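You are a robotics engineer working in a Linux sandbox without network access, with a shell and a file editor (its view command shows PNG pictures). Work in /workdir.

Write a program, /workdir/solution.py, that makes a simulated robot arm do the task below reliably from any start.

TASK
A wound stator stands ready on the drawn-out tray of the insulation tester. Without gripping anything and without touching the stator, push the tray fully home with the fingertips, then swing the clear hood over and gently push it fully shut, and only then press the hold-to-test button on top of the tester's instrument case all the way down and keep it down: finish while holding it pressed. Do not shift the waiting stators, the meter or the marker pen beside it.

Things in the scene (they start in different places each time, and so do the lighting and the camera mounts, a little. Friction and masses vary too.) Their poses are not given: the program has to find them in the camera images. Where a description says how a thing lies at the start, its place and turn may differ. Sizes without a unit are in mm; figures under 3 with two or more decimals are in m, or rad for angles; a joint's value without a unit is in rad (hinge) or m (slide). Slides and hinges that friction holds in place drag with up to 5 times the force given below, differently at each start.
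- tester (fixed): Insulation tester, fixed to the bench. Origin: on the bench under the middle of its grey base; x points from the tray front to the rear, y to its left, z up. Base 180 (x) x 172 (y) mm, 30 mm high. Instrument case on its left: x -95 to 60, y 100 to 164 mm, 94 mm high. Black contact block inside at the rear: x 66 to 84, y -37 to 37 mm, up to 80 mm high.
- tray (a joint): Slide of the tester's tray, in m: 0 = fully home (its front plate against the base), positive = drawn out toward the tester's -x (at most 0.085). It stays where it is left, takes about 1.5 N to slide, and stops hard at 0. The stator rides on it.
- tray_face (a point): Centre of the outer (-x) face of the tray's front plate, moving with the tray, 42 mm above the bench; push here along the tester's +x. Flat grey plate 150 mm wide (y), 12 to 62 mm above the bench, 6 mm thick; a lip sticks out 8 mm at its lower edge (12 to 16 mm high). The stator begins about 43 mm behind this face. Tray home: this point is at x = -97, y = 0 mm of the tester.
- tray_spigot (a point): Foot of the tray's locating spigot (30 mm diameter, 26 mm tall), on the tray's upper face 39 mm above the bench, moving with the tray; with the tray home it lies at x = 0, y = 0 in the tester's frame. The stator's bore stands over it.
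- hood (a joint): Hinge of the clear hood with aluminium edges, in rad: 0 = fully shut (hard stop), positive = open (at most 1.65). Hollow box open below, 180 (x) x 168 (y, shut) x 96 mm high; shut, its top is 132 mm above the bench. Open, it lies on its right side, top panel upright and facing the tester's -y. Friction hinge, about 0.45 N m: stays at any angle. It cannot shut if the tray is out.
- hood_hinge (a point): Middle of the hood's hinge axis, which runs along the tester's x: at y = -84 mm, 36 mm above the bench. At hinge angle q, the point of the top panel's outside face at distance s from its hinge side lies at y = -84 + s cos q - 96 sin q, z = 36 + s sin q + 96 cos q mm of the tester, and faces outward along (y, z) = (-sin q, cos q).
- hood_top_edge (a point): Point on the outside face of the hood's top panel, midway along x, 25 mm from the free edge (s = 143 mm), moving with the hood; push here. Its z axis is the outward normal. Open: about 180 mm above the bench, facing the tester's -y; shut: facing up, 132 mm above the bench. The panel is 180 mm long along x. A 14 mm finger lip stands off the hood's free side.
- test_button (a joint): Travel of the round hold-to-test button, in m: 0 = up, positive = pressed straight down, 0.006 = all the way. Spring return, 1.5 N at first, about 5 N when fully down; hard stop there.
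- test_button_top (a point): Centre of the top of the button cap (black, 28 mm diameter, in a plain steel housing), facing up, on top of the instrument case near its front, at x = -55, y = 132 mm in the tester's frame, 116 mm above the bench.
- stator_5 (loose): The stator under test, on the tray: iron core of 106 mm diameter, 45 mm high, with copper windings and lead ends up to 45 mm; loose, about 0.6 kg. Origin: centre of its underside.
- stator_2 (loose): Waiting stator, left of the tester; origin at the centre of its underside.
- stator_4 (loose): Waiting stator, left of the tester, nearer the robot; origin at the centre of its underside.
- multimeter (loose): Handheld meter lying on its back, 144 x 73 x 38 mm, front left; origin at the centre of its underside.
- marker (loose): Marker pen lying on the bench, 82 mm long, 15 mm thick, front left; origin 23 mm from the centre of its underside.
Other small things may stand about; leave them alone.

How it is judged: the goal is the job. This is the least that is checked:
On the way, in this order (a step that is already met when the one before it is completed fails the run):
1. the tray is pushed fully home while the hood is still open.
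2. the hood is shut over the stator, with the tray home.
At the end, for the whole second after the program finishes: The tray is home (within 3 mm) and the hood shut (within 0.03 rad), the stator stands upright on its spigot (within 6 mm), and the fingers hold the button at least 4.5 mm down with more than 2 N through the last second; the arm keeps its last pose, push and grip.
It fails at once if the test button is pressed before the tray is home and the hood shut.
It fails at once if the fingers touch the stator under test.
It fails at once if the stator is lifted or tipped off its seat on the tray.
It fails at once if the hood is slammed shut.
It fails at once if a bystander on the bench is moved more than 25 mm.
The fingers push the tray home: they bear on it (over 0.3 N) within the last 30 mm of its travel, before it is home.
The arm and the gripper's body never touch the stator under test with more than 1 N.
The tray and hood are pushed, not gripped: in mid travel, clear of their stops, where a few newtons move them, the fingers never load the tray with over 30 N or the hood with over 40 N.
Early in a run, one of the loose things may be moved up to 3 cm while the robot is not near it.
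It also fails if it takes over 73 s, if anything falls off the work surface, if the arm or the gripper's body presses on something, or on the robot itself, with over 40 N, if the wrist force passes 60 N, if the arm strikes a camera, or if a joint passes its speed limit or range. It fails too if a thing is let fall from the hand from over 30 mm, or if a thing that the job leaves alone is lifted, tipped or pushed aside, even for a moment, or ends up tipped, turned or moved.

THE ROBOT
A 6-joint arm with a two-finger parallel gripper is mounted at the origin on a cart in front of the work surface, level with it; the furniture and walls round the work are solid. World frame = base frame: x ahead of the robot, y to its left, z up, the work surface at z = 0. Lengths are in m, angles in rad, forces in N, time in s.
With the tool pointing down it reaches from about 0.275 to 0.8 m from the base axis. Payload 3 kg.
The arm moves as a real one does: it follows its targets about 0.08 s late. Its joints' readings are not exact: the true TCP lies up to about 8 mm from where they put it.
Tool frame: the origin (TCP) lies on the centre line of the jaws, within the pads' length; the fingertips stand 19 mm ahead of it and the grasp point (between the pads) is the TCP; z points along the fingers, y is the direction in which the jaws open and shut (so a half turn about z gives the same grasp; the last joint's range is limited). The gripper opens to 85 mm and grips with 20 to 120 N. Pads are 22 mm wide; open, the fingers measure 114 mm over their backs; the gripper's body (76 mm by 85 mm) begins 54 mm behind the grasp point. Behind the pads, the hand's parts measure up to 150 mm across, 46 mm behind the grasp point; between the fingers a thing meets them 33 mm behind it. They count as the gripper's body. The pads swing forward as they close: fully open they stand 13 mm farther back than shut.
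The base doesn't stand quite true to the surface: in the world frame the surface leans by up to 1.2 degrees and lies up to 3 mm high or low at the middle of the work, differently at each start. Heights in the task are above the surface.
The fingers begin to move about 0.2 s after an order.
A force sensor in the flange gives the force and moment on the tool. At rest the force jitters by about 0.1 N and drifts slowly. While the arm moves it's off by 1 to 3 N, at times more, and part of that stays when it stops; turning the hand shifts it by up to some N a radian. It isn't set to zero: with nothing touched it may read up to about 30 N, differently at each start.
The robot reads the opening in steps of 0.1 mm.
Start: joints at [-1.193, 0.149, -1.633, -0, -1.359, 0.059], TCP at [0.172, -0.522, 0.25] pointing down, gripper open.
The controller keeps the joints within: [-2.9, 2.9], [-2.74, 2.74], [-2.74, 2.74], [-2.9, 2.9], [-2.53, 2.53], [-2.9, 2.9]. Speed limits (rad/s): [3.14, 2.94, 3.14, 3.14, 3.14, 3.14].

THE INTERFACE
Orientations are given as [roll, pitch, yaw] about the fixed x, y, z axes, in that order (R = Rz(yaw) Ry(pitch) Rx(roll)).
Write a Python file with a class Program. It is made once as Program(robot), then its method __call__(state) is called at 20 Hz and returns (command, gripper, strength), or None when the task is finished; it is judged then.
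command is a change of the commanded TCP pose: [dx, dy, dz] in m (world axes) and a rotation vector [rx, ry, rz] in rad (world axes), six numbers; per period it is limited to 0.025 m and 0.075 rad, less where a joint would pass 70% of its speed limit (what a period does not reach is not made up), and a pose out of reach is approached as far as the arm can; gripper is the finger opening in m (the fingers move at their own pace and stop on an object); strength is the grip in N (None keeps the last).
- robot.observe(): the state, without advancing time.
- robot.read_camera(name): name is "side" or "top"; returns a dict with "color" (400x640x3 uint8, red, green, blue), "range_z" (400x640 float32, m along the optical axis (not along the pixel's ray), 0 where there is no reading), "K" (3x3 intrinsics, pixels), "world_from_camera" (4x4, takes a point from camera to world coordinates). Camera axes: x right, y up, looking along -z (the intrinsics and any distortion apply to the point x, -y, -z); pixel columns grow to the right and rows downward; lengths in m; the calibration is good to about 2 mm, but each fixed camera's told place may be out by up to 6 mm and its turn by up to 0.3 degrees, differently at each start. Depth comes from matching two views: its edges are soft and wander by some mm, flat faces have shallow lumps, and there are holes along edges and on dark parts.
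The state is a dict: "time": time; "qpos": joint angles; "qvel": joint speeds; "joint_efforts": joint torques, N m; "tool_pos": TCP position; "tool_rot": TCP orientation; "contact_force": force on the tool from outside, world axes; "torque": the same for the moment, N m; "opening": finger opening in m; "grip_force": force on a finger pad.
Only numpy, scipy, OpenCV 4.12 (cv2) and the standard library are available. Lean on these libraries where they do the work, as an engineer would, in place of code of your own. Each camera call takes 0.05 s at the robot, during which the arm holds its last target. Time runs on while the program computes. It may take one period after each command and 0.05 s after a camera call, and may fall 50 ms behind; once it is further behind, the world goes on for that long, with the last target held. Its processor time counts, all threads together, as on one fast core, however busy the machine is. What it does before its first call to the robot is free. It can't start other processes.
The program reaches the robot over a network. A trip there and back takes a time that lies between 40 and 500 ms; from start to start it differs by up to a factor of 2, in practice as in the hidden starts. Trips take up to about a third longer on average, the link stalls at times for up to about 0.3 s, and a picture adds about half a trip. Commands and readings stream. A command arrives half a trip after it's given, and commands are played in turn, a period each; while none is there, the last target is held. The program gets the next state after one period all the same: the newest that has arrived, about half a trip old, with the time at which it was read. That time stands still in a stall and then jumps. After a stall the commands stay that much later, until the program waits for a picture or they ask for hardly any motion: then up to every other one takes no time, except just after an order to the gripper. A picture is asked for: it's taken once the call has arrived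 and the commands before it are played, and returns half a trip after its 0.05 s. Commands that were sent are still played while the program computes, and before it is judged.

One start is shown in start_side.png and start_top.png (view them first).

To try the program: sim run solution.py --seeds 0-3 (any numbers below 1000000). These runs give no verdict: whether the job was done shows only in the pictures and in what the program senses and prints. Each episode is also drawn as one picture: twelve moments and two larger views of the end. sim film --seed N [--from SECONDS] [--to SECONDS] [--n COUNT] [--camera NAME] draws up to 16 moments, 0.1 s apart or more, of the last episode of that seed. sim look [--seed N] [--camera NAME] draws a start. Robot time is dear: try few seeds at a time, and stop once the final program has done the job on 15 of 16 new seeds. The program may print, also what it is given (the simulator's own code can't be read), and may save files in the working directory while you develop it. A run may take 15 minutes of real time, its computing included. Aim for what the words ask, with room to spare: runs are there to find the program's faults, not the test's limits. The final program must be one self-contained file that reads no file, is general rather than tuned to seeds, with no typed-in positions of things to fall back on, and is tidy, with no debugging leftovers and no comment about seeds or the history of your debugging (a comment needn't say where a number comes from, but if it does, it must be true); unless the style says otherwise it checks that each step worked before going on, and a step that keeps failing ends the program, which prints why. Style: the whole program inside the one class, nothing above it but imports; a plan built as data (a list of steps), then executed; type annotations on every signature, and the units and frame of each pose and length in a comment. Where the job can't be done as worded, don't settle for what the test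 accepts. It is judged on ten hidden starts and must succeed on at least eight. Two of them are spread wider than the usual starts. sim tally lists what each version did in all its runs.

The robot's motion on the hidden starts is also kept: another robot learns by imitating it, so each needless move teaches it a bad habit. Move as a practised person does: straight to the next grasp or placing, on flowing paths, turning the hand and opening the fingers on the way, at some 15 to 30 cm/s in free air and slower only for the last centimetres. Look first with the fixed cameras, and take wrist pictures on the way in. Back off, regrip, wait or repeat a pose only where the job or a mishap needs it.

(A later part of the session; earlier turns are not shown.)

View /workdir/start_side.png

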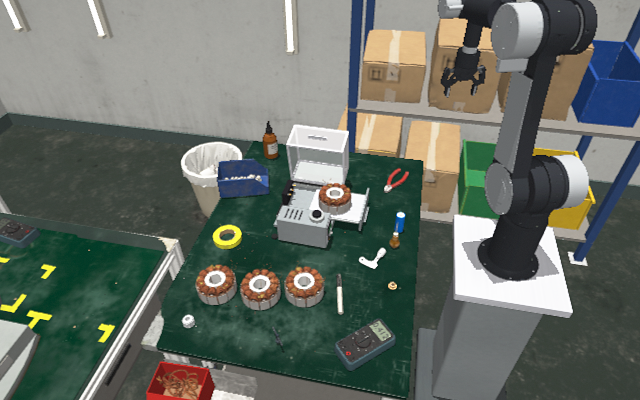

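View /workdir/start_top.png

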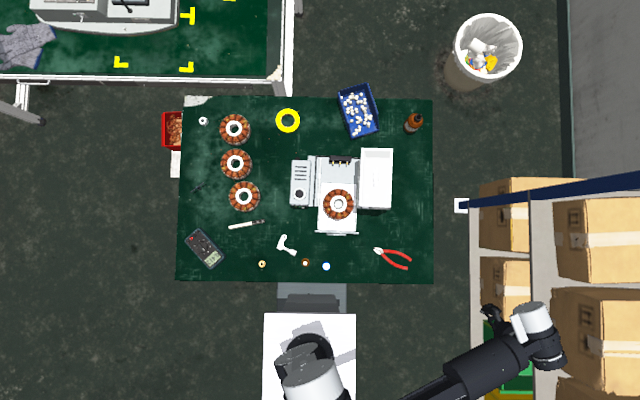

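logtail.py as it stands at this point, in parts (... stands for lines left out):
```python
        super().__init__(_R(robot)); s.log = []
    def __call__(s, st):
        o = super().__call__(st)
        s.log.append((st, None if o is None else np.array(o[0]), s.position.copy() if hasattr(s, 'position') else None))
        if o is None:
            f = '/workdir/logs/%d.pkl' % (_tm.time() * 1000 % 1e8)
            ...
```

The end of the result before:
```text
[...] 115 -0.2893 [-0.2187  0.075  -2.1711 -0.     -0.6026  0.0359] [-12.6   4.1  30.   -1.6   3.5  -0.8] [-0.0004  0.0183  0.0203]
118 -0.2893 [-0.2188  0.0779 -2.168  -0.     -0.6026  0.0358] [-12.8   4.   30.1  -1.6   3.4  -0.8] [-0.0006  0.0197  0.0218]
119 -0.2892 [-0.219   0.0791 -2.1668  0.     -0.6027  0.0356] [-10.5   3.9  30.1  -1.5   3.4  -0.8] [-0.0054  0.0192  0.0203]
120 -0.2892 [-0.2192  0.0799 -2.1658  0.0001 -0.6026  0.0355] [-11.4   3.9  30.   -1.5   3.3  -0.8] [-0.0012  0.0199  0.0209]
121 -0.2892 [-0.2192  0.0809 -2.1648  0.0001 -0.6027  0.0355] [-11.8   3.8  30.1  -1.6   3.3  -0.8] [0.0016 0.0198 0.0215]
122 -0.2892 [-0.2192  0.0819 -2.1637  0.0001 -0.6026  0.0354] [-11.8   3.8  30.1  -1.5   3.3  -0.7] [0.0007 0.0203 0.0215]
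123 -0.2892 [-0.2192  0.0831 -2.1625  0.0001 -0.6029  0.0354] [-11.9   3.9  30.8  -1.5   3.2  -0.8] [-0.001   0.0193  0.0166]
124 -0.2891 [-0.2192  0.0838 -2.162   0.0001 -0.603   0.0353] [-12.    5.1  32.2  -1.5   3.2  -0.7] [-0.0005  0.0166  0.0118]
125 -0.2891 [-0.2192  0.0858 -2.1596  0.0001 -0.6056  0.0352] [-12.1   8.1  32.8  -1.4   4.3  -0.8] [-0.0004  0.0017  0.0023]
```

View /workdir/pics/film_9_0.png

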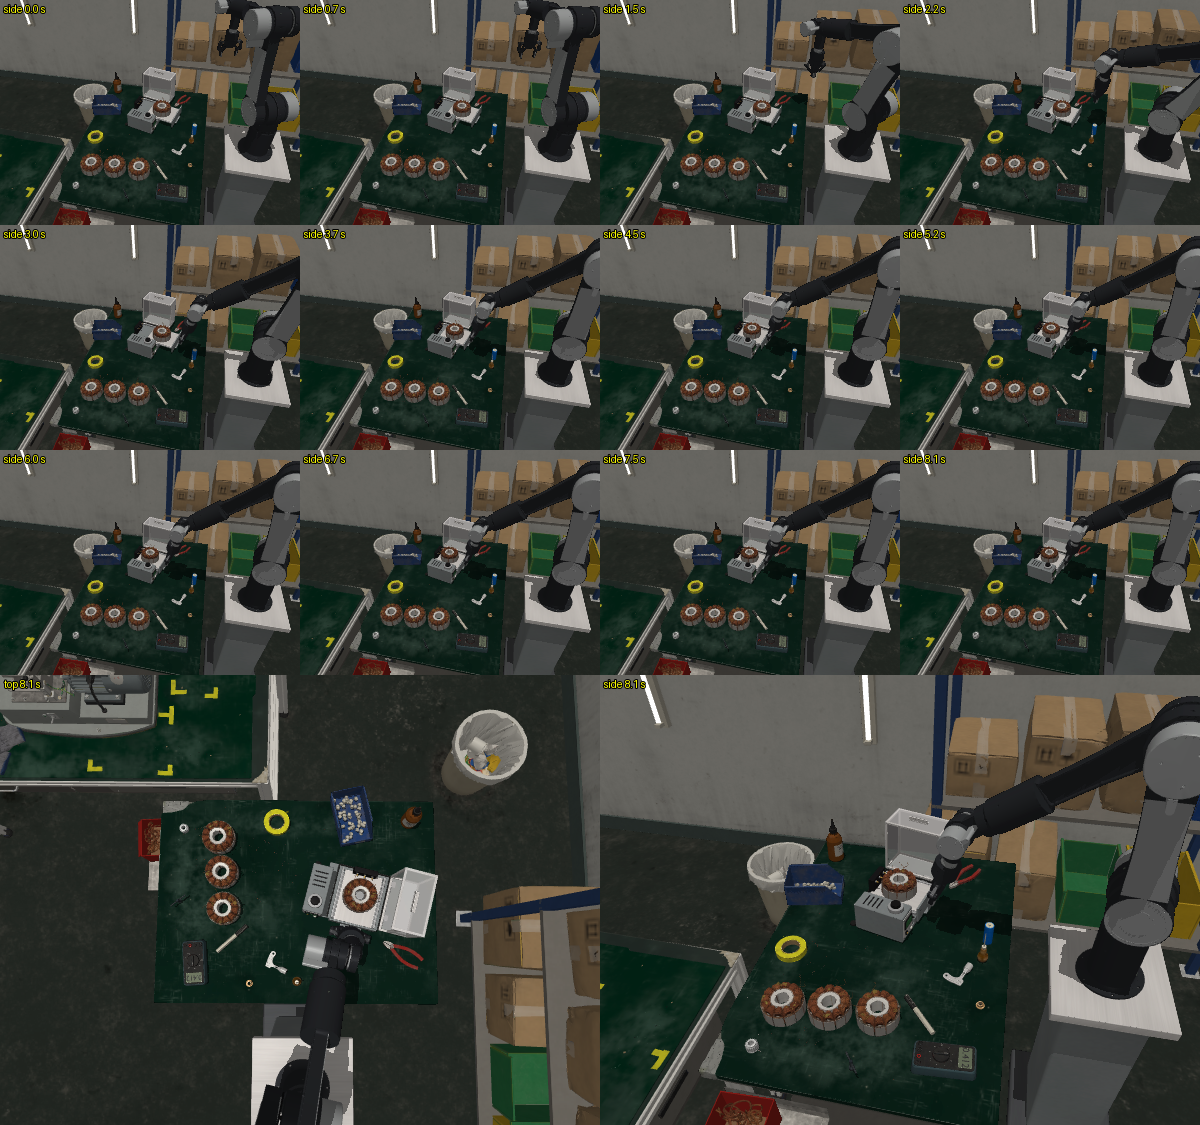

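```bash
cd /workdir; cat > ed.py <<'E'
s=open('solution.py').read()
a=s.index('    FREE_SPEED'); b=s.index('    def __init__')
s=s[:a]+'''    FREE_SPEED = 0.28  # m/s
    CLOSING_SPEED = 0.035  # m/s, over the last centimetres before a stop
    FEEL_SPEED = 0.005  # m/s, onto a stop: the arm is stiff and its readings come late
    TURN_SPEED = 1.0  # rad/s
    ACCELERATION = 0.6  # m/s^2
    DOUBT = 0.018  # m, how far a thing may lie from where the cameras and joints put it
    MARGIN = 0.004  # m, the same for a stop once the travel left to it has been gauged
    FORCE_LIMIT = 48.0  # N
    ATTEMPTS = 3

'''+s[b:]
a=s.index('    def plan('); b=s.index('    def transit(')
s=s[:a]+'''    def plan(self, tray: float, hood: float) -> list[dict[str, Any]]:
        """The three pushes, for a tray `tray` m out and a hood `hood` rad open.

        Positions are of the TCP, in m in the tester frame. Each step holds:
          leave, arrive: Bezier handles of the way there, from its start and from its end;
          stroke:  the path that ends a little short of the stop;
          stop:    where the stop should be met;
          heading: unit direction from the stroke's end to the stop;
          normal:  unit direction in which the touch corrects the tester's place;
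          gauge:   gives the travel (m) left to the stop;
          rise:    extra load (N) that marks the stop;
          hold:    whether to stay pressed on it.
        """
        ahead, _, up = np.eye(3)
        down = Rotation.from_euler("x", np.pi)
        # The jaws' wide side stays parallel to the face pushed, and the hand leans away from it.
        lean = Rotation.from_euler("y", -0.15) * down
        across = Rotation.from_euler("z", -np.pi / 2) * down

        home = np.array([self.FACE_X, 0.0, 0.042]) - lean.apply(self.TIP + self.EDGE)
        ajar = self.DOUBT / 0.143  # rad
        ajar_at, shut_at = self.hood_arc(np.array([ajar, 0.0]), across)[0]
        chord = float(np.linalg.norm(shut_at - ajar_at))
        pressed = self.BUTTON - self.BUTTON_TRAVEL * up - across.apply(self.TIP)

        return [
            {"name": "push the tray home",
             "leave": [], "arrive": [(-0.07, -0.10, 0.17), (-0.035, 0.0, 0.02)],
             "stroke": self.line(home - (tray + self.DOUBT) * ahead, home - self.DOUBT * ahead, lean, 0.08),
             "stop": home, "heading": ahead, "normal": ahead,
             "gauge": lambda: self.see_joint(self.TRAY),
             "rise": 5.0, "hold": False},
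            {"name": "shut the hood",
             "leave": [(-0.08, 0.0, 0.04), (-0.11, -0.20, 0.20)],
             "arrive": [(-0.10, -0.12, 0.06), (0.0, -0.06, 0.0)],
             "stroke": self.hood_arc(np.linspace(hood + 1.3 * ajar, ajar, 120), across),
             "stop": shut_at, "heading": (shut_at - ajar_at) / chord, "normal": -up,
             "gauge": lambda: self.see_joint(self.HOOD) * chord / ajar,
             "rise": 7.0, "hold": False},
            {"name": "hold the button down",
             "leave": [(0.0, 0.0, 0.035)], "arrive": [(0.0, 0.0, 0.04)],
             "stroke": self.line(pressed + 0.018 * up, pressed + 0.010 * up, across, 0.04),
             "stop": pressed, "heading": -up, "normal": -up,
             "gauge": lambda: float(self.position[2] - pressed[2]),
             "rise": 8.0, "hold": True},
        ]

    @staticmethod
    def line(start: np.ndarray, end: np.ndarray, rotation: Rotation, speed: float) -> Path:
        """A straight TCP path (m, tester frame) at one orientation and speed cap (m/s)."""
        count = 60
        return np.linspace(start, end, count), Rotation.concatenate([rotation] * count), np.full(count, speed)

    def hood_arc(self, angles: np.ndarray, upright: Rotation) -> Path:
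        """The path that keeps a fingertip edge on the hood's top panel at falling angles (rad)."""
        # The edge (m from the hinge side) drifts toward the free side, so its friction helps to shut.
        s = 0.146 - 0.014 * angles
        contact = self.HINGE + np.c_[np.full_like(angles, -0.03),
                                     s * np.cos(angles) - self.HOOD_DEPTH * np.sin(angles),
                                     s * np.sin(angles) + self.HOOD_DEPTH * np.cos(angles)]
        rotations = Rotation.from_rotvec(np.outer(0.05 + 0.4 * angles, [1.0, 0.0, 0.0])) * upright
        speeds = np.minimum(np.interp(angles, [0.1, 0.5], [0.04, 0.14]),
                            np.interp(angles[0] - angles, [0.25, 0.45], [0.07, 0.14]))
        return contact - rotations.apply(self.TIP - self.EDGE), rotations, speeds

'''+s[b:]
a=s.index('    def carry_out('); b=s.index('    def timed(')
s=s[:a]+'''    def carry_out(self, step: dict[str, Any]) -> Motion:
        """Flow into the stroke, then close on the stop until it is felt where it was gauged."""
        legs = (self.transit(step), step["stroke"])
        path = (np.vstack([leg[0] for leg in legs]), Rotation.concatenate([leg[1] for leg in legs]),
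                np.concatenate([leg[2] for leg in legs]))
        for position, rotation in zip(*self.timed(path, 0.0, self.CLOSING_SPEED if step["hold"] else 0.0)):
            yield self.command(position, rotation)
        for _ in range(self.ATTEMPTS):
            fault = yield from self.meet_stop(step)
            if not fault:
                return
            print(f"Trying to {step['name']}: {fault}.")
        raise self.Failure(f"could not {step['name']}: {fault}")

    def meet_stop(self, step: dict[str, Any]) -> Motion:
        """Push on until the load rises; return what was wrong, or "" if that was the stop."""
        heading = step["heading"]
        left = step["gauge"]()
        start, seen_from = self.position, self.reported_position()
        loads = [self.load(heading)]
        travel = 0.0
        last_time = None
        while self.load(heading) < np.median(loads) + step["rise"]:
            if travel > left + 3 * self.MARGIN:
                return "no stop was felt"
            if self.state["time"] != last_time:  # hold still while the link is stalled
                last_time = self.state["time"]
                loads.append(self.load(heading))
                speed = np.clip(6.0 * (left - self.MARGIN - travel), self.FEEL_SPEED, self.CLOSING_SPEED)
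                travel += speed * self.PERIOD
            yield self.command(start + travel * heading, self.rotation)
        met = self.reported_position()
        print(step["name"], "t %.2f left %.1f travel %.1f met %.1f" % (self.state["time"], left*1e3, travel*1e3, 1e3*(met - seen_from) @ heading), (met - step["stop"])*1e3, np.median(loads))
        self.shift_tester(((met - step["stop"]) @ step["normal"]) * step["normal"])
        if step["hold"]:
            for _ in range(8):
                yield np.zeros(6)
        return ""

    def shift_tester(self, shift: np.ndarray) -> None:
        """Move the tester's estimated place by `shift` (m, tester axes); the arm stays put."""
        self.origin = self.origin + self.turn.apply(shift)
        self.position = self.position - shift

    def load(self, heading: np.ndarray) -> float:
        """The force (N, sensor offset included) that resists motion along a tester-frame heading."""
        return float(-self.force() @ heading)

'''+s[b:]
s=s.replace('def timed(self, path: Path)','def timed(self, path: Path, first: float, last: float)').replace('speed[0], speed[-1] = 0.0, self.FEEL_SPEED','speed[0], speed[-1] = first, last')
s=s.replace('''        change = self.turn.apply([''','''        if np.linalg.norm(self.force() - self.zero) > self.FORCE_LIMIT:
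            raise self.Failure("the hand met too much force")
        change = self.turn.apply([''')
a=s.index('    # ---------------------------------------------------------------- checks'); b=s.index('    # ------------------------------------------------------------ perception')
s=s[:a]+s[b:]
s=s.replace('''        print(origins, joints, layout)
''','')
s=s.replace('''    def cloud(''','''    def see_joint(self, joint: int) -> float:
        """Measure the tray (m) or the hood (rad) with the side camera."""
        level, offset, layout = self.views["side"]
        points = level.inv().apply(self.cloud("side") - offset)
        self.state = self.robot.observe()
        points = points[(points[:, 2] > 0.045) & (np.linalg.norm(points[:, :2] - layout[:2], axis=1) < 0.2)]
        points = points[::2]

        def misfit(value: float) -> float:
            layout[joint] = value
            return float(np.minimum(self.gap(layout, points) ** 2, 0.005**2).sum())

        step = self.JOINT_STEP[joint]
        best = min(step * np.arange(-2, 20), key=misfit)
        layout[joint] = min(best + step * np.linspace(-1.0, 1.0, 17), key=misfit)
        return float(layout[joint])

    def cloud(''')
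s=s.replace('''    BUTTON_TRAVEL = 0.006
''','''    BUTTON_TRAVEL = 0.006
    TRAY, HOOD = 3, 4  # places in a layout
    JOINT_STEP = {TRAY: 0.0045, HOOD: 0.035}  # m, rad: coarse steps when gauging them
''')
open('solution.py','w').write(s)
E
python3 ed.py; cat > g.py <<'E'
import pickle,numpy as np,sys,time
from solution import *
class Fake:
    def __init__(s,p):s.p=list(p)
    def read_camera(s,n):
        a=s.p.pop(0);assert a[0]==n;s.s=a[2];return a[1]
    def observe(s):return s.s
for f in sys.argv[1:]:
    d=pickle.load(open(f,'rb'));p=Program(Fake(d['pics']));print(f,p.locate_tester(),end=' ')
    for j in (3,4)[:len(d['pics'])-2]:
        t=time.process_time();print(p.see_joint(j),'cpu %.3f'%(time.process_time()-t),end=' ')
    print()
E
OMP_NUM_THREADS=1 python3 g.py logs/*; cat solution.py logtail.py > dev.py; sed -i 's/s.position.copy() if/s.turn.apply(s.position)+s.origin if/' logtail.py;  cat solution.py logtail.py > dev.py; sed -i "s/'cmd',p\*1e3/'cmd',(p-d['origin'])@R*1e3/" an.py; rm logs/*; sim run dev.py --seeds 1; python3 an.py logs/*.pkl 2.5
```

```text
logs/15662262.pkl (0.07806734361335993, 1.5975024857983287) -0.001125 cpu 0.089 
seed 1: ran (16.77 s, 0.19 s of it while the program computed)
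  peaks (forces smoothed over 0.04 s; joint_speed as a share of its limit): {'wrist_N': 17.91, 'joint_speed': 0.33}
  printed:
    push the tray home t 5.53 left 25.3 travel 22.9 met 22.0 [4.61393659 0.5893248  0.16148235] 3.0570140292657624
    shut the hood t 12.12 left 14.4 travel 13.1 met 10.9 [ 0.33236171 -7.91860674  9.62515947] 7.431335583898109
    hold the button down t 15.02 left 10.0 travel 13.0 met 19.3 [ 0.23139295 -0.09823683 -1.52030451] -1.2426070902978563
    Done: tray home, hood shut, button held down.
    /workdir/logs/15898488.pkl
seed 1 drawn, picture: /workdir/pics/film_10_1.png
1 run
44 2.55 cmd [-251.9  -34.2  101.7] meas [-265.7  -54.7  123.7] F [2.0 3.3 0.2] 0.0 
45 2.59 cmd [-248.0  -29.2   96.5] meas [-262.3  -50.2  119.7] F [2.1 4.1 0.5] 0.0 
46 2.65 cmd [-244.0  -24.3   91.0] meas [-257.6  -44.1  114.1] F [2.2 3.4 1.6] 0.0 
47 2.70 cmd [-239.8  -19.4   85.2] meas [-253.7  -39.0  109.1] F [1.5 2.9 1.4] 0.0 
48 2.75 cmd [-235.2  -14.4   78.7] meas [-249.7  -34.0  104.0] F [1.9 3.1 1.8] 0.0 
49 2.79 cmd [-230.0   -9.3   71.5] meas [-246.3  -29.9   99.6] F [1.5 4.0 1.7] 0.0 
50 2.83 cmd [-225.1   -5.4   65.0] meas [-242.8  -25.8   95.1] F [1.7 3.9 1.2] 0.0 [-0.19, -0.25, -2.33, 0.05, -0.94, -0.27]
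51 2.89 cmd [-220.7   -2.6   59.7] meas [-237.6  -20.1   88.2] F [0.9 4.6 1.2] 0.0 
52 2.94 cmd [-216.7   -0.9   55.5] meas [-232.7  -15.1   81.8] F [0.5 4.3 1.4] 0.0 
53 2.99 cmd [-213.3   -0.2   52.6] meas [-227.7  -10.5   74.9] F [1.3 4.3 0.8] 0.0 
54 3.04 cmd [-210.7    0.0   51.0] meas [-224.0   -6.3   67.7] F [1.8 4.2 0.1] 0.0 
55 3.09 cmd [-207.6    0.0   51.0] meas [-221.9   -2.9   60.6] F [ 1.2  5.2 -1.3] 0.0 
56 3.15 cmd [-203.6    0.0   51.0] meas [-219.6   -0.3   54.4] F [1.7 5.1 0.2] 0.0 
57 3.20 cmd [-199.7    0.0   51.0] meas [-216.7    0.5   51.5] F [ 1.8  4.7 -0.4] 0.0 
58 3.24 cmd [-195.7    0.0   51.0] meas [-213.7    0.5   50.8] F [ 1.2  5.1 -0.8] 0.0 
59 3.29 cmd [-191.7    0.0   51.0] meas [-209.2    0.1   51.2] F [ 1.6  5.0 -0.2] 0.0 
60 3.34 cmd [-187.7    0.0   51.0] meas [-204.2   -0.3   52.0] F [ 0.7  4.8 -0.2] 0.0 [-0.1, -0.09, -2.3, 0.06, -0.81, -0.36]
61 3.40 cmd [-183.7    0.0   51.0] meas [-198.3   -0.6   52.6] F [1.4 4.0 1.0] 0.0 
62 3.45 cmd [-179.7    0.0   51.0] meas [-193.8   -0.7   52.6] F [1.4 4.9 1.0] 0.0 
63 3.49 cmd [-175.8    0.0   51.0] meas [-190.4   -0.6   52.4] F [ 1.7  4.2 -0.4] 0.0 
64 3.54 cmd [-171.8    0.0   51.0] meas [-186.8   -0.4   52.0] F [-2.2  3.6  1.9] 0.0 
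65 3.59 cmd [-167.8    0.0   51.0] meas [-183.1   -0.2   51.8] F [-4.4  2.6  4.7] 0.0 
66 3.64 cmd [-163.8    0.0   51.0] meas [-179.0   -0.1   51.6] F [-3.5  1.8  4.5] 0.0 
67 3.69 cmd [-159.8    0.0   51.0] meas [-174.8   -0.1   51.6] F [-3.0  1.9  3.2] 0.0 
68 3.74 cmd [-155.9    0.0   51.0] meas [-170.6   -0.0   51.6] F [-1.7  2.0  3.2] 0.0 
69 3.79 cmd [-151.9    0.0   51.0] meas [-166.5    0.1   51.5] F [-2.3  1.8  3.2] 0.0 
70 3.84 cmd [-147.9    0.0   51.0] meas [-162.6    0.2   51.5] F [-3.6  1.2  3.8] 0.0 [-0.06, 0.02, -2.2, 0.06, -0.8, -0.33]
71 3.89 cmd [-143.9    0.0   51.0] meas [-158.6    0.3   51.4] F [-3.3  0.9  3.9] 0.0 
72 3.95 cmd [-139.9    0.0   51.0] meas [-154.0    0.4   51.4] F [-3.5  1.0  2.1] 0.0 
73 3.99 cmd [-136.3    0.0   51.0] meas [-150.6    0.5   51.4] F [-3.7  1.2  2.9] 0.0 
74 4.04 cmd [-134.3    0.0   51.0] meas [-146.6    0.6   51.4] F [-3.1  1.6  3.0] 0.0 
75 4.10 cmd [-133.3    0.0   51.0] meas [-141.9    0.7   51.3] F [-3.0  1.2  2.5] 0.0 
76 4.15 cmd [-131.6    0.0   51.0] meas [-138.0    0.7   51.3] F [-1.9  1.3  3.2] 0.0 
77 4.39 cmd [-129.8    0.0   51.0] meas [-132.8    0.7   51.0] F [-2.1  6.6  2.4] -0.0 
78 4.43 cmd [-128.1    0.0   51.0] meas [-132.8    0.7   51.0] F [-1.8  7.0  2.1] -0.0 
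79 4.48 cmd [-126.3    0.0   51.0] meas [-132.6    0.7   51.1] F [-4.5  6.9  1.9] -0.0 
80 4.54 cmd [-124.6    0.0   51.0] meas [-131.2    0.7   51.2] F [-3.3  7.8 -0.5] -0.0 [-0.04, 0.09, -2.12, 0.06, -0.8, -0.3]
81 4.58 cmd [-122.8    0.0   51.0] meas [-129.8    0.7   51.2] F [-3.0  7.6 -0.3] -0.0 
82 4.63 cmd [-121.1    0.0   51.0] meas [-127.8    0.7   51.2] F [-2.2  7.7 -0.1] -0.0 
83 4.68 cmd [-119.3    0.0   51.0] meas [-125.8    0.6   51.2] F [-2.6  8.1 -0.0] -0.0 
84 4.73 cmd [-117.6    0.0   51.0] meas [-124.0    0.6   51.2] F [-2.5  8.3  0.5] -0.0 
85 4.78 cmd [-115.9    0.0   51.0] meas [-122.1    0.6   51.2] F [-2.6  8.3  0.3] -0.0 
86 4.84 cmd [-114.7    0.0   51.0] meas [-120.0    0.6   51.2] F [-2.2  8.3  0.7] -0.0 
87 4.88 cmd [-113.9    0.0   51.0] meas [-118.6    0.6   51.3] F [-2.6  8.1  0.7] -0.0 
88 4.94 cmd [-113.4    0.0   51.0] meas [-116.6    0.6   51.3] F [-2.2  8.4  0.6] -0.0 
89 4.98 cmd [-113.0    0.0   51.0] meas [-115.3    0.6   51.3] F [-3.0  7.9  0.9] -0.0 
90 5.03 cmd [-112.7    0.0   51.0] meas [-114.1    0.6   51.3] F [-2.3  8.6  1.3] -0.0 [-0.03, 0.13, -2.08, 0.06, -0.8, -0.29]
91 5.08 cmd [-112.4    0.0   51.0] meas [-113.2    0.6   51.3] F [-2.5  9.3  1.2] -0.0 
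92 5.14 cmd [-112.2    0.0   51.0] meas [-112.6    0.6   51.3] F [-2.0  8.7  1.8] -0.0 
93 5.19 cmd [-111.9    0.0   51.0] meas [-112.2    0.6   51.3] F [-2.4  8.9  1.9] -0.0 
94 5.23 cmd [-111.7    0.0   51.0] meas [-112.0    0.6   51.3] F [-2.2  9.4  1.6] -0.0 
95 5.28 cmd [-111.4    0.0   51.0] meas [-111.8    0.6   51.3] F [-2.4  9.1  1.1] -0.0 
96 5.33 cmd [-111.2    0.0   51.0] meas [-111.6    0.6   51.3] F [-2.5  9.3  1.1] -0.0 
97 5.39 cmd [-110.9    0.0   51.0] meas [-111.3    0.6   51.3] F [-2.6  9.0  1.1] -0.0 
98 5.43 cmd [-110.7    0.0   51.0] meas [-111.0    0.6   51.3] F [-2.4  8.7  1.2] -0.0 
99 5.49 cmd [-110.4    0.0   51.0] meas [-110.8    0.6   51.3] F [-4.6  9.1  2.0] -0.0 
100 5.53 cmd [-111.6   -0.0   51.6] meas [-110.7    0.6   51.2] F [-7.7  9.6  6.2] -0.0 [-0.03, 0.14, -2.07, 0.05, -0.8, -0.29]
101 5.59 cmd [-113.1   -0.1   52.5] meas [-110.7    0.6   51.2] F [-8.3  9.7  7.6] -0.0 
102 5.64 cmd [-116.3   -0.4   54.3] meas [-110.7    0.6   51.2] F [-8.7  9.5  6.8] -0.0 
103 5.68 cmd [-120.6   -1.3   57.1] meas [-110.7    0.6   51.2] F [-7.5  9.1  6.4] -0.0 
104 5.74 cmd [-125.7   -3.1   60.9] meas [-110.8    0.6   51.3] F [-4.9  8.5  2.8] -0.0 
105 5.79 cmd [-131.5   -6.0   65.8] meas [-111.0    0.6   52.4] F [ 1.0  4.1 -1.0] -0.0 
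106 5.84 cmd [-137.7  -10.4   71.9] meas [-112.7    0.8   54.9] F [ 3.2  4.9 -0.0] 0.0 
107 5.88 cmd [-143.9  -16.3   79.0] meas [-116.5    0.4   57.6] F [ 2.3  5.5 -0.5] 0.0 
108 5.94 cmd [-150.0  -23.9   87.0] meas [-123.5   -1.8   62.7] F [ 1.7  5.3 -0.5] 0.0 
109 5.97 cmd [-155.6  -33.1   95.7] meas [-127.7   -4.1   66.4] F [ 0.4  5.4 -0.6] 0.0 
110 6.03 cmd [-160.3  -42.9  104.3] meas [-134.9   -9.8   74.0] F [1.6 4.7 1.0] 0.0 [-0.07, 0.05, -2.11, 0.05, -0.85, -0.34]
111 6.09 cmd [-164.3  -53.3  112.7] meas [-142.0  -18.0   83.1] F [ 2.0  6.2 -0.3] 0.0 
112 6.13 cmd [-167.4  -64.2  120.8] meas [-147.9  -25.0   89.5] F [2.6 5.7 0.0] 0.0 
113 6.18 cmd [-169.9  -75.4  128.7] meas [-155.6  -33.5   96.5] F [ 1.1  5.4 -0.1] 0.0 
114 6.24 cmd [-171.7  -86.9  136.3] meas [-162.1  -44.6  105.6] F [1.1 6.1 0.9] 0.0 
115 6.28 cmd [-172.8  -98.8  143.6] meas [-165.0  -53.5  113.1] F [ 1.0  5.2 -1.0] 0.0 
116 6.33 cmd [-173.3 -110.6  150.4] meas [-167.1  -65.0  123.5] F [ 1.2  4.7 -0.5] 0.0 
117 6.39 cmd [-173.1 -121.8  156.5] meas [-168.7  -78.8  134.7] F [1.4 5.8 0.6] 0.0 
118 6.44 cmd [-172.5 -132.3  161.8] meas [-169.9  -90.8  143.0] F [2.7 4.6 0.7] 0.0 
119 6.48 cmd [-171.4 -142.2  166.4] meas [-170.5 -100.7  149.2] F [ 1.8  3.6 -0.4] 0.0 
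120 6.54 cmd [-170.0 -151.6  170.6] meas [-170.8 -114.4  156.8] F [2.0 4.7 0.2] 0.0 [-0.32, 0.08, -1.89, 0.09, -1.19, -0.35]
121 6.58 cmd [-168.2 -160.5  174.3] meas [-170.5 -123.8  161.6] F [1.2 3.6 1.1] 0.0 
122 6.63 cmd [-166.2 -169.0  177.5] meas [-169.7 -134.3  166.6] F [2.5 3.0 0.2] 0.0 
123 6.68 cmd [-163.9 -177.1  180.3] meas [-168.5 -144.2  170.9] F [ 0.7  2.3 -0.2] 0.0 
124 6.74 cmd [-161.3 -184.8  182.8] meas [-166.8 -155.0  175.4] F [1.8 1.8 0.9] 0.0 
125 6.79 cmd [-158.5 -192.1  185.0] meas [-164.9 -163.7  178.7] F [ 1.7  2.8 -1.4] 0.0 
126 6.84 cmd [-155.5 -199.1  186.8] meas [-162.8 -171.9  181.8] F [ 2.3  3.3 -2.1] 0.0 
127 6.89 cmd [-152.3 -205.7  188.3] meas [-160.4 -179.8  184.4] F [ 2.0  1.5 -0.8] 0.0 
128 6.94 cmd [-148.9 -212.0  189.5] meas [-157.7 -187.3  186.7] F [1.8 3.0 0.1] 0.0 
129 6.98 cmd [-145.3 -217.9  190.4] meas [-155.3 -193.3  188.4] F [ 1.7  1.7 -0.6] 0.0 
130 7.03 cmd [-141.4 -223.5  191.1] meas [-152.2 -200.1  190.1] F [ 2.2  1.9 -1.0] 0.0 [-0.47, 0.39, -1.47, 0.15, -1.52, -0.05]
131 7.09 cmd [-137.4 -228.7  191.4] meas [-148.3 -207.7  191.7] F [ 1.9  2.1 -0.7] 0.0 
132 7.14 cmd [-133.2 -233.6  191.6] meas [-144.8 -213.7  192.7] F [ 2.0  2.4 -0.6] 0.0 
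133 7.18 cmd [-128.8 -238.2  191.4] meas [-141.7 -218.5  193.4] F [ 1.0  1.9 -1.8] 0.0 
134 7.24 cmd [-124.2 -242.3  191.0] meas [-137.1 -224.9  194.0] F [ 1.2  0.6 -2.0] 0.0 
135 7.29 cmd [-119.4 -246.1  190.4] meas [-133.0 -229.9  194.2] F [ 1.4 -0.4 -1.3] 0.0 
136 7.34 cmd [-114.4 -249.5  189.5] meas [-128.7 -234.6  194.2] F [ 0.8  0.7 -1.1] 0.0 
137 7.39 cmd [-109.2 -252.4  188.3] meas [-124.2 -238.9  193.9] F [ 0.7 -0.1 -1.6] 0.0 
138 7.44 cmd [-103.7 -254.9  186.9] meas [-119.5 -242.9  193.3] F [ 1.0  1.0 -0.8] 0.0 
139 7.49 cmd [ -98.0 -256.9  185.1] meas [-114.5 -246.4  192.5] F [ 1.2 -0.1 -0.6] 0.0 
140 7.54 cmd [ -91.9 -258.3  183.1] meas [-109.4 -249.6  191.4] F [ 0.2  0.2 -1.4] 0.0 [-0.55, 0.71, -1.05, 0.28, -1.8, 0.36]
141 7.59 cmd [ -85.5 -259.0  180.7] meas [-104.0 -252.3  190.0] F [ 0.6 -0.3 -2.2] 0.0 
142 7.63 cmd [ -78.7 -259.0  178.0] meas [ -99.4 -254.1  188.7] F [ 0.6 -0.5 -1.6] 0.0 
143 7.68 cmd [ -71.3 -257.9  174.8] meas [ -93.5 -255.9  186.8] F [ 0.2 -1.9 -1.2] 0.0 
144 7.74 cmd [ -63.1 -255.3  171.0] meas [ -86.3 -257.2  184.2] F [-0.2 -1.6 -0.2] 0.0 
145 7.78 cmd [ -54.2 -250.6  166.6] meas [ -80.8 -257.6  182.0] F [-0.5 -2.1 -1.2] 0.0 
146 7.83 cmd [ -45.9 -243.9  162.2] meas [ -73.9 -257.3  179.0] F [-0.9 -0.1 -1.2] 0.0 
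147 7.88 cmd [ -39.4 -236.1  158.7] meas [ -66.4 -256.0  175.5] F [ 0.5 -0.6 -2.4] 0.0 
148 7.93 cmd [ -34.9 -228.4  156.1] meas [ -59.2 -254.3  171.2] F [ 0.0 -2.1 -1.3] 0.0 
149 7.98 cmd [ -32.2 -221.3  154.6] meas [ -52.7 -250.8  166.5] F [-0.2 -2.3 -1.6] 0.0 
150 8.04 cmd [ -30.7 -215.3  153.7] meas [ -45.9 -243.6  161.9] F [-1.3 -1.1 -4.2] 0.0 [-0.56, 0.94, -0.8, 0.48, -1.91, 0.83]
151 8.08 cmd [ -30.1 -210.6  153.3] meas [ -40.5 -238.3  159.5] F [-0.1 -1.7 -0.4] 0.0 
152 8.13 cmd [ -30.0 -207.3  153.3] meas [ -35.6 -230.7  155.1] F [ 1.2 -1.1 -2.5] 0.0 
153 8.19 cmd [ -30.0 -205.1  155.4] meas [ -32.6 -221.5  151.3] F [ 0.6  0.4 -4.1] 0.0 
154 8.23 cmd [ -30.0 -202.6  157.8] meas [ -31.7 -216.0  150.2] F [-0.0  0.2 -3.9] 0.0 
155 8.28 cmd [ -30.0 -200.1  160.2] meas [ -31.2 -211.1  150.3] F [-0.6 -0.5 -2.8] 0.0 
156 8.33 cmd [ -30.0 -197.5  162.5] meas [ -30.9 -207.6  151.7] F [-0.2 -1.3 -3.4] 0.0 
157 8.39 cmd [ -30.0 -194.8  164.8] meas [ -30.2 -204.4  154.9] F [-0.3 -1.3 -3.2] 0.0 
158 8.43 cmd [ -30.0 -192.2  167.0] meas [ -29.4 -201.9  157.9] F [ 0.1 -1.0 -3.5] 0.0 
159 8.49 cmd [ -30.0 -189.4  169.2] meas [ -28.9 -198.7  161.9] F [ 0.6 -1.0 -3.1] 0.0 
160 8.53 cmd [ -30.0 -186.7  171.3] meas [ -29.1 -196.7  164.4] F [-0.6 -0.9 -2.9] 0.0 [-0.5, 0.85, -0.93, 0.49, -1.82, 0.86]
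161 8.58 cmd [ -30.0 -183.9  173.4] meas [ -29.4 -194.3  166.9] F [ 0.0 -0.7 -3.2] 0.0 
162 8.63 cmd [ -30.0 -181.0  175.4] meas [ -29.5 -191.7  169.1] F [-0.8 -7.1 -8.7] 0.0 
163 8.68 cmd [ -30.0 -178.1  177.3] meas [ -29.6 -189.6  170.7] F [ 0.5 -7.2 -8.2] 0.0 
164 8.73 cmd [ -30.0 -175.2  179.2] meas [ -29.6 -187.3  172.4] F [ 2.3 -7.6 -8.1] 0.0 
165 8.78 cmd [ -30.0 -172.2  181.1] meas [ -29.7 -184.4  174.3] F [ 1.9 -7.1 -7.9] 0.0 
166 8.83 cmd [ -30.0 -168.9  183.0] meas [ -29.7 -181.5  176.3] F [ 1.1 -7.6 -7.1] 0.0 
167 8.88 cmd [ -30.0 -165.3  185.0] meas [ -29.8 -178.6  178.3] F [ 0.7 -7.7 -7.3] 0.0 
168 8.94 cmd [ -30.0 -161.1  187.1] meas [ -29.9 -175.2  180.5] F [ 0.3 -7.4 -7.7] 0.0 
169 8.98 cmd [ -30.0 -156.5  189.3] meas [ -29.9 -172.6  182.0] F [ 0.6 -7.4 -7.2] 0.0 
170 9.04 cmd [ -30.0 -151.4  191.6] meas [ -29.9 -168.8  184.2] F [ 1.1 -8.2 -7.4] 0.0 [-0.45, 0.72, -1.06, 0.45, -1.74, 0.9]
171 9.08 cmd [ -30.0 -145.6  194.0] meas [ -30.0 -165.7  185.8] F [ 1.0 -8.6 -6.7] 0.0 
172 9.14 cmd [ -30.0 -139.2  196.3] meas [ -30.0 -160.8  188.2] F [ 0.8 -7.7 -5.7] 0.0 
173 9.18 cmd [ -30.0 -132.6  198.4] meas [ -30.0 -156.9  190.0] F [ 1.1 -7.7 -5.8] 0.0 
174 9.24 cmd [ -30.0 -125.9  200.2] meas [ -30.1 -150.7  192.6] F [ 1.0 -7.9 -5.4] 0.0 
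175 9.28 cmd [ -30.0 -119.1  201.8] meas [ -30.1 -145.8  194.6] F [ 0.8 -7.7 -4.9] 0.0 
176 9.34 cmd [ -30.0 -112.2  203.1] meas [ -30.2 -138.3  197.3] F [-0.4 -8.5 -4.6] 0.0 
177 9.38 cmd [ -30.0 -105.3  204.1] meas [ -30.2 -132.6  199.2] F [-1.1 -7.8 -4.6] 0.0 
178 9.43 cmd [-30.0 -98.4 204.8] meas [ -30.2 -125.8  201.2] F [ 0.0 -7.7 -3.4] -0.0 
179 9.49 cmd [-30.0 -91.5 205.2] meas [ -30.2 -117.8  203.2] F [-0.3 -7.2 -4.2] -0.0 
180 9.53 cmd [-30.0 -84.5 205.4] meas [ -30.2 -112.0  204.3] F [-0.9 -7.3 -3.3] -0.0 [-0.34, 0.54, -1.25, 0.37, -1.61, 0.98]
181 9.59 cmd [-30.0 -77.5 205.3] meas [ -30.1 -103.9  205.5] F [-0.2 -7.1 -2.1] -0.0 
182 9.63 cmd [-30.0 -70.6 204.9] meas [-30.1 -98.1 206.1] F [-0.9 -7.7 -2.4] -0.0 
183 9.68 cmd [-30.0 -63.6 204.2] meas [-30.1 -91.2 206.5] F [ 0.3 -7.9 -1.8] -0.0 
184 9.74 cmd [-30.0 -56.7 203.2] meas [-30.1 -83.0 206.7] F [ 0.2 -7.7 -0.8] -0.0 
185 9.78 cmd [-30.0 -49.9 202.0] meas [-30.0 -78.4 206.6] F [-0.9 -7.5 -0.8] -0.0 
186 9.83 cmd [-30.0 -43.1 200.5] meas [-30.0 -70.2 206.2] F [ 0.2 -7.5 -0.7] -0.0 
187 9.88 cmd [-30.0 -36.3 198.7] meas [-30.0 -64.4 205.6] F [-0.1 -6.9 -0.3] -0.0 
188 9.93 cmd [-30.0 -29.7 196.7] meas [-30.0 -56.3 204.5] F [ 0.4 -6.7 -0.7] -0.0 
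189 9.98 cmd [-30.0 -23.1 194.4] meas [-29.9 -49.5 203.3] F [ 0.2 -6.1 -0.5] -0.0 
190 10.04 cmd [-30.0 -16.9 191.9] meas [-29.9 -41.5 201.5] F [ 0.9 -7.0  0.8] -0.0 [-0.18, 0.38, -1.45, 0.26, -1.45, 1.12]
191 10.08 cmd [-30.0 -11.2 189.4] meas [-29.9 -35.9 200.0] F [ 1.1 -6.6  0.6] -0.0 
192 10.14 cmd [-30.0  -5.9 186.8] meas [-29.9 -28.1 197.5] F [ 0.7 -6.8  1.4] -0.0 
193 10.18 cmd [-30.0  -1.0 184.3] meas [-29.8 -22.7 195.6] F [ 0.4 -5.1  1.9] -0.0 
194 10.23 cmd [-30.0   3.4 181.8] meas [-29.8 -16.5 193.2] F [ 0.0 -5.6  2.3] -0.0 
195 10.29 cmd [-30.0   7.5 179.3] meas [-29.8  -9.8 190.3] F [ 1.2 -6.0  1.5] -0.0 
196 10.33 cmd [-30.0  11.2 177.0] meas [-29.8  -5.4 188.2] F [ 0.5 -5.6  1.2] -0.0 
197 10.39 cmd [-30.0  14.7 174.6] meas [-29.8   0.3 185.1] F [ 0.3 -5.1  1.6] -0.0 
198 10.43 cmd [-30.0  17.9 172.4] meas [-29.8   4.0 182.8] F [ 0.4 -4.5  2.7] -0.0 
199 10.48 cmd [-30.0  20.8 170.3] meas [-29.8   8.3 180.0] F [ 1.1 -4.8  2.4] -0.0 
200 10.54 cmd [-30.0  23.5 168.2] meas [-29.8  12.7 176.9] F [ 0.0 -4.7  1.1] -0.0 [-0.03, 0.31, -1.58, 0.16, -1.31, 1.27]
201 10.59 cmd [-30.0  25.9 166.2] meas [-29.8  16.1 174.5] F [ 1.1 -4.5  1.8] -0.0 
202 10.63 cmd [-30.0  28.2 164.3] meas [-29.8  18.8 172.5] F [ 0.6 -4.3  1.6] -0.0 
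203 10.69 cmd [-30.0  30.3 162.5] meas [-29.9  22.1 169.9] F [ 0.2 -4.5  2.1] 0.0 
204 10.73 cmd [-30.0  32.2 160.8] meas [-29.9  24.3 168.1] F [ 0.4 -4.2  2.2] 0.0 
205 10.79 cmd [-30.0  33.3 159.9] meas [-29.9  27.1 165.8] F [ 0.5 -3.6  2.8] 0.0 
206 10.83 cmd [-30.0  34.2 159.0] meas [-29.9  28.9 164.3] F [ 0.3 -3.2  2.6] 0.0 
207 10.88 cmd [-30.0  35.4 157.8] meas [-29.9  30.9 162.5] F [ 0.8 -4.1  2.4] 0.0 
208 11.06 cmd [-30.0  36.6 156.5] meas [-30.0  34.6 159.4] F [ 0.7 -3.3  2.4] 0.0 
209 11.12 cmd [-30.0  37.8 155.2] meas [-30.0  34.6 159.4] F [ 0.8 -3.3  2.4] 0.0 
210 11.16 cmd [-30.0  38.9 154.1] meas [-29.9  34.7 159.3] F [-0.7 -3.8  3.2] 0.0 [0.03, 0.29, -1.64, 0.1, -1.25, 1.34]
211 11.22 cmd [-30.0  39.6 153.3] meas [-29.9  35.6 158.3] F [-0.9 -3.3  3.7] 0.0 
212 11.27 cmd [-30.0  40.1 152.8] meas [-29.9  36.7 157.1] F [-0.7 -4.0  2.4] 0.0 
213 11.32 cmd [-30.0  40.5 152.4] meas [-29.9  37.8 156.0] F [-0.0 -3.1  2.9] -0.0 
214 11.36 cmd [-30.0  40.8 152.1] meas [-29.9  38.6 155.2] F [ 0.3 -3.5  2.6] -0.0 
215 11.42 cmd [-30.0  41.0 151.9] meas [-29.9  39.4 154.6] F [ 0.1 -3.5  2.6] -0.0 
216 11.46 cmd [-30.0  41.1 151.7] meas [-29.9  39.8 154.4] F [-0.2 -3.7  3.0] -0.0 
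217 11.51 cmd [-30.0  41.3 151.6] meas [-29.8  40.1 154.2] F [-0.2 -4.0  2.7] -0.0 
218 11.56 cmd [-30.0  41.5 151.4] meas [-29.8  40.3 154.1] F [-0.5 -3.8  2.9] -0.0 
219 11.62 cmd [-30.0  41.6 151.2] meas [-29.8  40.5 153.9] F [-0.9 -3.6  2.6] -0.0 
220 11.66 cmd [-30.0  41.8 151.0] meas [-29.8  40.6 153.8] F [-0.7 -3.9  3.0] -0.0 [0.04, 0.29, -1.65, 0.1, -1.24, 1.35]
221 11.72 cmd [-30.0  42.0 150.8] meas [-29.8  40.7 153.6] F [-0.9 -4.0  2.7] -0.0 
222 11.77 cmd [-30.0  42.2 150.7] meas [-29.8  40.9 153.5] F [-0.7 -3.7  2.7] -0.0 
223 11.82 cmd [-30.0  42.3 150.5] meas [-29.8  41.1 153.3] F [-1.0 -3.8  2.5] -0.0 
224 11.87 cmd [-30.0  42.5 150.3] meas [-29.8  41.2 153.2] F [-1.1 -3.8  2.7] -0.0 
225 11.92 cmd [-30.0  42.7 150.1] meas [-29.7  41.4 153.1] F [-1.1 -3.7  2.7] -0.0 
226 11.96 cmd [-30.0  42.8 149.9] meas [-29.7  41.5 152.9] F [-0.9 -3.9  2.9] -0.0 
227 12.01 cmd [-30.0  43.0 149.7] meas [-29.7  41.7 152.8] F [-0.8 -4.3  3.2] -0.0 
228 12.07 cmd [-30.0  43.2 149.6] meas [-29.7  42.0 152.2] F [-0.4 -1.9  4.7] -0.0 
229 12.12 cmd [-30.0  43.2 150.3] meas [-29.7  42.1 151.9] F [-1.8 -4.7 14.5] -0.0 
230 12.17 cmd [-30.1  43.4 152.5] meas [-29.6  42.2 151.9] F [-2.2 -5.6 16.1] -0.0 [0.05, 0.29, -1.65, 0.1, -1.23, 1.35]
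231 12.21 cmd [-30.3  44.3 156.0] meas [-29.7  42.2 151.9] F [-2.2 -5.6 16.2] -0.0 
232 12.27 cmd [-30.9  46.5 160.4] meas [-29.7  42.2 151.9] F [-2.1 -6.0 16.0] -0.0 
233 12.32 cmd [-32.1  50.7 165.3] meas [-29.7  42.2 151.9] F [-2.1 -6.0 16.2] -0.0 
234 12.37 cmd [-33.9  57.0 169.7] meas [-29.7  42.3 152.0] F [ -0.5 -13.1  13.7] -0.0 
235 12.41 cmd [-36.2  65.3 173.4] meas [-30.3  43.6 152.4] F [-0.4 -0.6 -0.9] 0.0 
236 12.46 cmd [-39.1  75.4 176.0] meas [-31.6  47.0 155.1] F [-0.2 -0.9 -1.4] 0.0 
237 12.51 cmd [-42.4  87.2 177.2] meas [-32.6  52.8 160.2] F [-0.4 -0.7  0.7] 0.0 
238 12.57 cmd [-45.8  99.4 176.5] meas [-34.1  61.4 166.7] F [ 0.6 -0.9  0.7] 0.0 
239 12.61 cmd [-48.8 109.9 174.0] meas [-35.8  68.7 170.4] F [ 0.6 -1.0  0.6] 0.0 
240 12.66 cmd [-51.2 118.6 170.2] meas [-39.4  79.2 173.3] F [ 0.3 -1.4  1.5] 0.0 [0.12, 0.23, -1.68, 0.07, -1.26, 1.45]
241 12.71 cmd [-53.0 125.1 165.3] meas [-44.0  91.1 174.3] F [-0.7 -1.2  2.0] 0.0 
242 12.77 cmd [-54.2 129.2 159.9] meas [-48.3 104.9 173.2] F [-1.1 -0.3  1.4] 0.0 
243 12.81 cmd [-54.8 131.2 154.9] meas [-50.6 113.6 171.1] F [0.1 1.0 0.5] 0.0 
244 12.87 cmd [-55.0 131.9 150.9] meas [-53.2 123.6 166.4] F [0.4 0.8 0.2] 0.0 
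245 12.91 cmd [-55.0 132.0 148.4] meas [-54.7 128.7 162.2] F [ 0.7  0.7 -0.3] 0.0 
246 12.96 cmd [-55.0 132.0 146.4] meas [-55.5 132.3 158.0] F [0.3 1.1 0.3] 0.0 
247 13.01 cmd [-55.0 132.0 144.4] meas [-55.4 133.7 155.0] F [-0.5 -0.5  0.9] 0.0 
248 13.06 cmd [-55.0 132.0 142.5] meas [-55.1 133.7 152.6] F [-0.3  0.1  0.3] 0.0 
249 13.11 cmd [-55.0 132.0 140.5] meas [-54.8 133.5 150.4] F [-0.0  0.5  0.6] 0.0 
250 13.16 cmd [-55.0 132.0 138.8] meas [-54.6 133.3 148.3] F [-0.7  0.0  0.6] 0.0 [0.26, 0.19, -1.78, 0.01, -1.18, 1.6]
251 13.21 cmd [-55.0 132.0 137.5] meas [-54.5 133.2 146.0] F [-0.1  0.2  1.4] 0.0 
252 13.26 cmd [-55.0 132.0 136.6] meas [-54.5 133.2 143.7] F [0.6 0.7 0.2] 0.0 
253 13.31 cmd [-55.0 132.0 136.0] meas [-54.6 133.1 141.4] F [0.6 0.4 0.3] 0.0 
254 13.36 cmd [-55.0 132.0 135.5] meas [-54.8 133.0 139.5] F [ 0.3 -0.1  0.4] 0.0 
255 13.41 cmd [-55.0 132.0 135.2] meas [-54.9 133.0 138.0] F [-0.2 -0.3  0.1] 0.0 
256 13.46 cmd [-55.0 132.0 135.0] meas [-55.0 133.0 137.0] F [0.3 0.2 0.6] 0.0 
257 13.52 cmd [-55.0 132.0 134.7] meas [-55.0 132.9 136.3] F [0.2 0.6 0.7] 0.0 
258 13.56 cmd [-55.0 132.0 134.5] meas [-54.9 132.9 136.0] F [0.3 0.3 0.7] 0.0 
259 13.62 cmd [-55.0 132.0 134.2] meas [-54.9 132.9 135.8] F [0.1 0.2 0.2] 0.0 
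260 13.66 cmd [-55.0 132.0 134.0] meas [-54.9 132.9 135.6] F [0.3 0.2 0.5] 0.0 [0.26, 0.21, -1.79, 0.0, -1.16, 1.6]
261 13.72 cmd [-55.0 132.0 133.7] meas [-54.9 132.9 135.3] F [-0.3  0.2  0.2] 0.0 
262 13.76 cmd [-55.0 132.0 133.5] meas [-54.9 132.9 135.1] F [0.2 0.5 1.5] 0.0 
263 13.82 cmd [-55.0 132.0 133.2] meas [-54.8 132.9 134.9] F [0.2 0.5 1.5] -0.0 
264 13.86 cmd [-55.0 132.0 133.0] meas [-54.8 132.9 134.7] F [0.1 0.9 1.4] -0.0 
265 13.91 cmd [-55.0 132.0 132.7] meas [-54.8 132.9 134.4] F [-0.1  0.5  1.7] -0.0 
266 13.97 cmd [-55.0 132.0 132.5] meas [-54.8 132.9 134.1] F [-0.4  0.9  1.8] -0.0 
267 14.01 cmd [-55.0 132.0 132.2] meas [-54.8 132.9 133.9] F [0.1 0.6 2.1] -0.0 
268 14.06 cmd [-55.0 132.0 132.0] meas [-54.8 132.8 133.6] F [0.2 0.8 2.2] -0.0 
269 14.11 cmd [-55.0 132.0 131.7] meas [-54.8 132.9 133.4] F [0.0 0.7 2.8] -0.0 
270 14.17 cmd [-55.0 132.0 131.5] meas [-54.8 132.6 133.0] F [0.3 2.8 3.3] -0.0 [0.26, 0.21, -1.8, 0.0, -1.15, 1.6]
271 14.22 cmd [-55.0 132.0 131.2] meas [-54.8 132.4 132.8] F [0.4 3.0 2.8] -0.0 
272 14.26 cmd [-55.0 132.0 131.0] meas [-54.8 132.3 132.6] F [0.1 3.0 3.4] -0.0 
273 14.31 cmd [-55.0 132.0 130.7] meas [-54.8 132.1 132.3] F [0.3 3.5 3.4] -0.0 
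274 14.36 cmd [-55.0 132.0 130.5] meas [-54.8 132.0 132.1] F [-0.2  3.6  3.5] -0.0 
275 14.41 cmd [-55.0 132.0 130.2] meas [-54.8 132.0 131.8] F [-0.1  3.9  3.4] -0.0 
276 14.47 cmd [-55.0 132.0 130.0] meas [-54.8 131.9 131.5] F [0.0 4.2 3.4] 0.0 
277 14.51 cmd [-55.0 132.0 129.7] meas [-54.8 131.9 131.3] F [0.3 4.5 3.5] 0.0 
278 14.57 cmd [-55.0 132.0 129.5] meas [-54.8 131.9 131.0] F [-0.1  4.4  3.9] 0.0 
279 14.62 cmd [-55.0 132.0 129.2] meas [-54.8 131.9 130.8] F [0.4 4.6 3.9] 0.0 
280 14.67 cmd [-55.0 132.0 129.0] meas [-54.8 131.9 130.5] F [0.6 4.6 4.3] 0.0 [0.26, 0.21, -1.8, 0.0, -1.15, 1.6]
281 14.71 cmd [-55.0 132.0 128.7] meas [-54.8 131.9 130.3] F [0.7 4.7 4.4] 0.0 
282 14.77 cmd [-55.0 132.0 128.5] meas [-54.8 131.9 130.0] F [0.8 4.8 4.6] 0.0 
283 14.82 cmd [-55.0 132.0 128.2] meas [-54.8 131.9 129.8] F [0.6 4.6 4.7] 0.0 
284 14.87 cmd [-55.0 132.0 128.0] meas [-54.8 131.9 129.5] F [0.6 5.1 4.7] 0.0 
285 14.91 cmd [-55.0 132.0 127.7] meas [-54.8 131.9 129.3] F [0.6 5.2 5.1] 0.0 
286 14.97 cmd [-55.0 132.0 127.5] meas [-54.8 131.9 129.1] F [0.6 5.4 7.5] 0.0 
287 15.02 cmd [-55.0 132.0 127.5] meas [-54.8 131.9 129.0] F [-0.5  5.0 10.8] 0.0 
288 15.06 cmd [-55.0 132.0 127.5] meas [-54.8 131.9 129.0] F [-0.1  5.5 11.4] 0.0 
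289 15.12 cmd [-55.0 132.0 127.5] meas [-54.8 131.9 129.0] F [-0.7  5.7 13.1] 0.0 
290 15.16 cmd [-55.0 132.0 127.5] meas [-54.8 131.9 128.9] F [-0.3  5.6 13.6] 0.0 [0.26, 0.21, -1.8, 0.0, -1.14, 1.6]
291 15.22 cmd [-55.0 132.0 127.5] meas [-54.8 131.9 129.0] F [-0.5  5.7 13.5] 0.0 
292 15.27 cmd [-55.0 132.0 127.5] meas [-54.8 131.9 128.9] F [-0.6  5.7 13.7] 0.0 
293 15.30 cmd [-55.0 132.0 127.5] meas [-54.8 131.9 129.0] F [-0.7  5.6 13.4] 0.0 
294 15.36 cmd [-55.0 132.0 127.5] meas [-54.8 131.9 129.0] F [-0.5  5.6 13.5] 0.0 
295 15.42 cmd [-55.0 132.0 127.5] meas [-54.8 131.9 128.9] F [-0.4  5.4 13.5] 0.0
```

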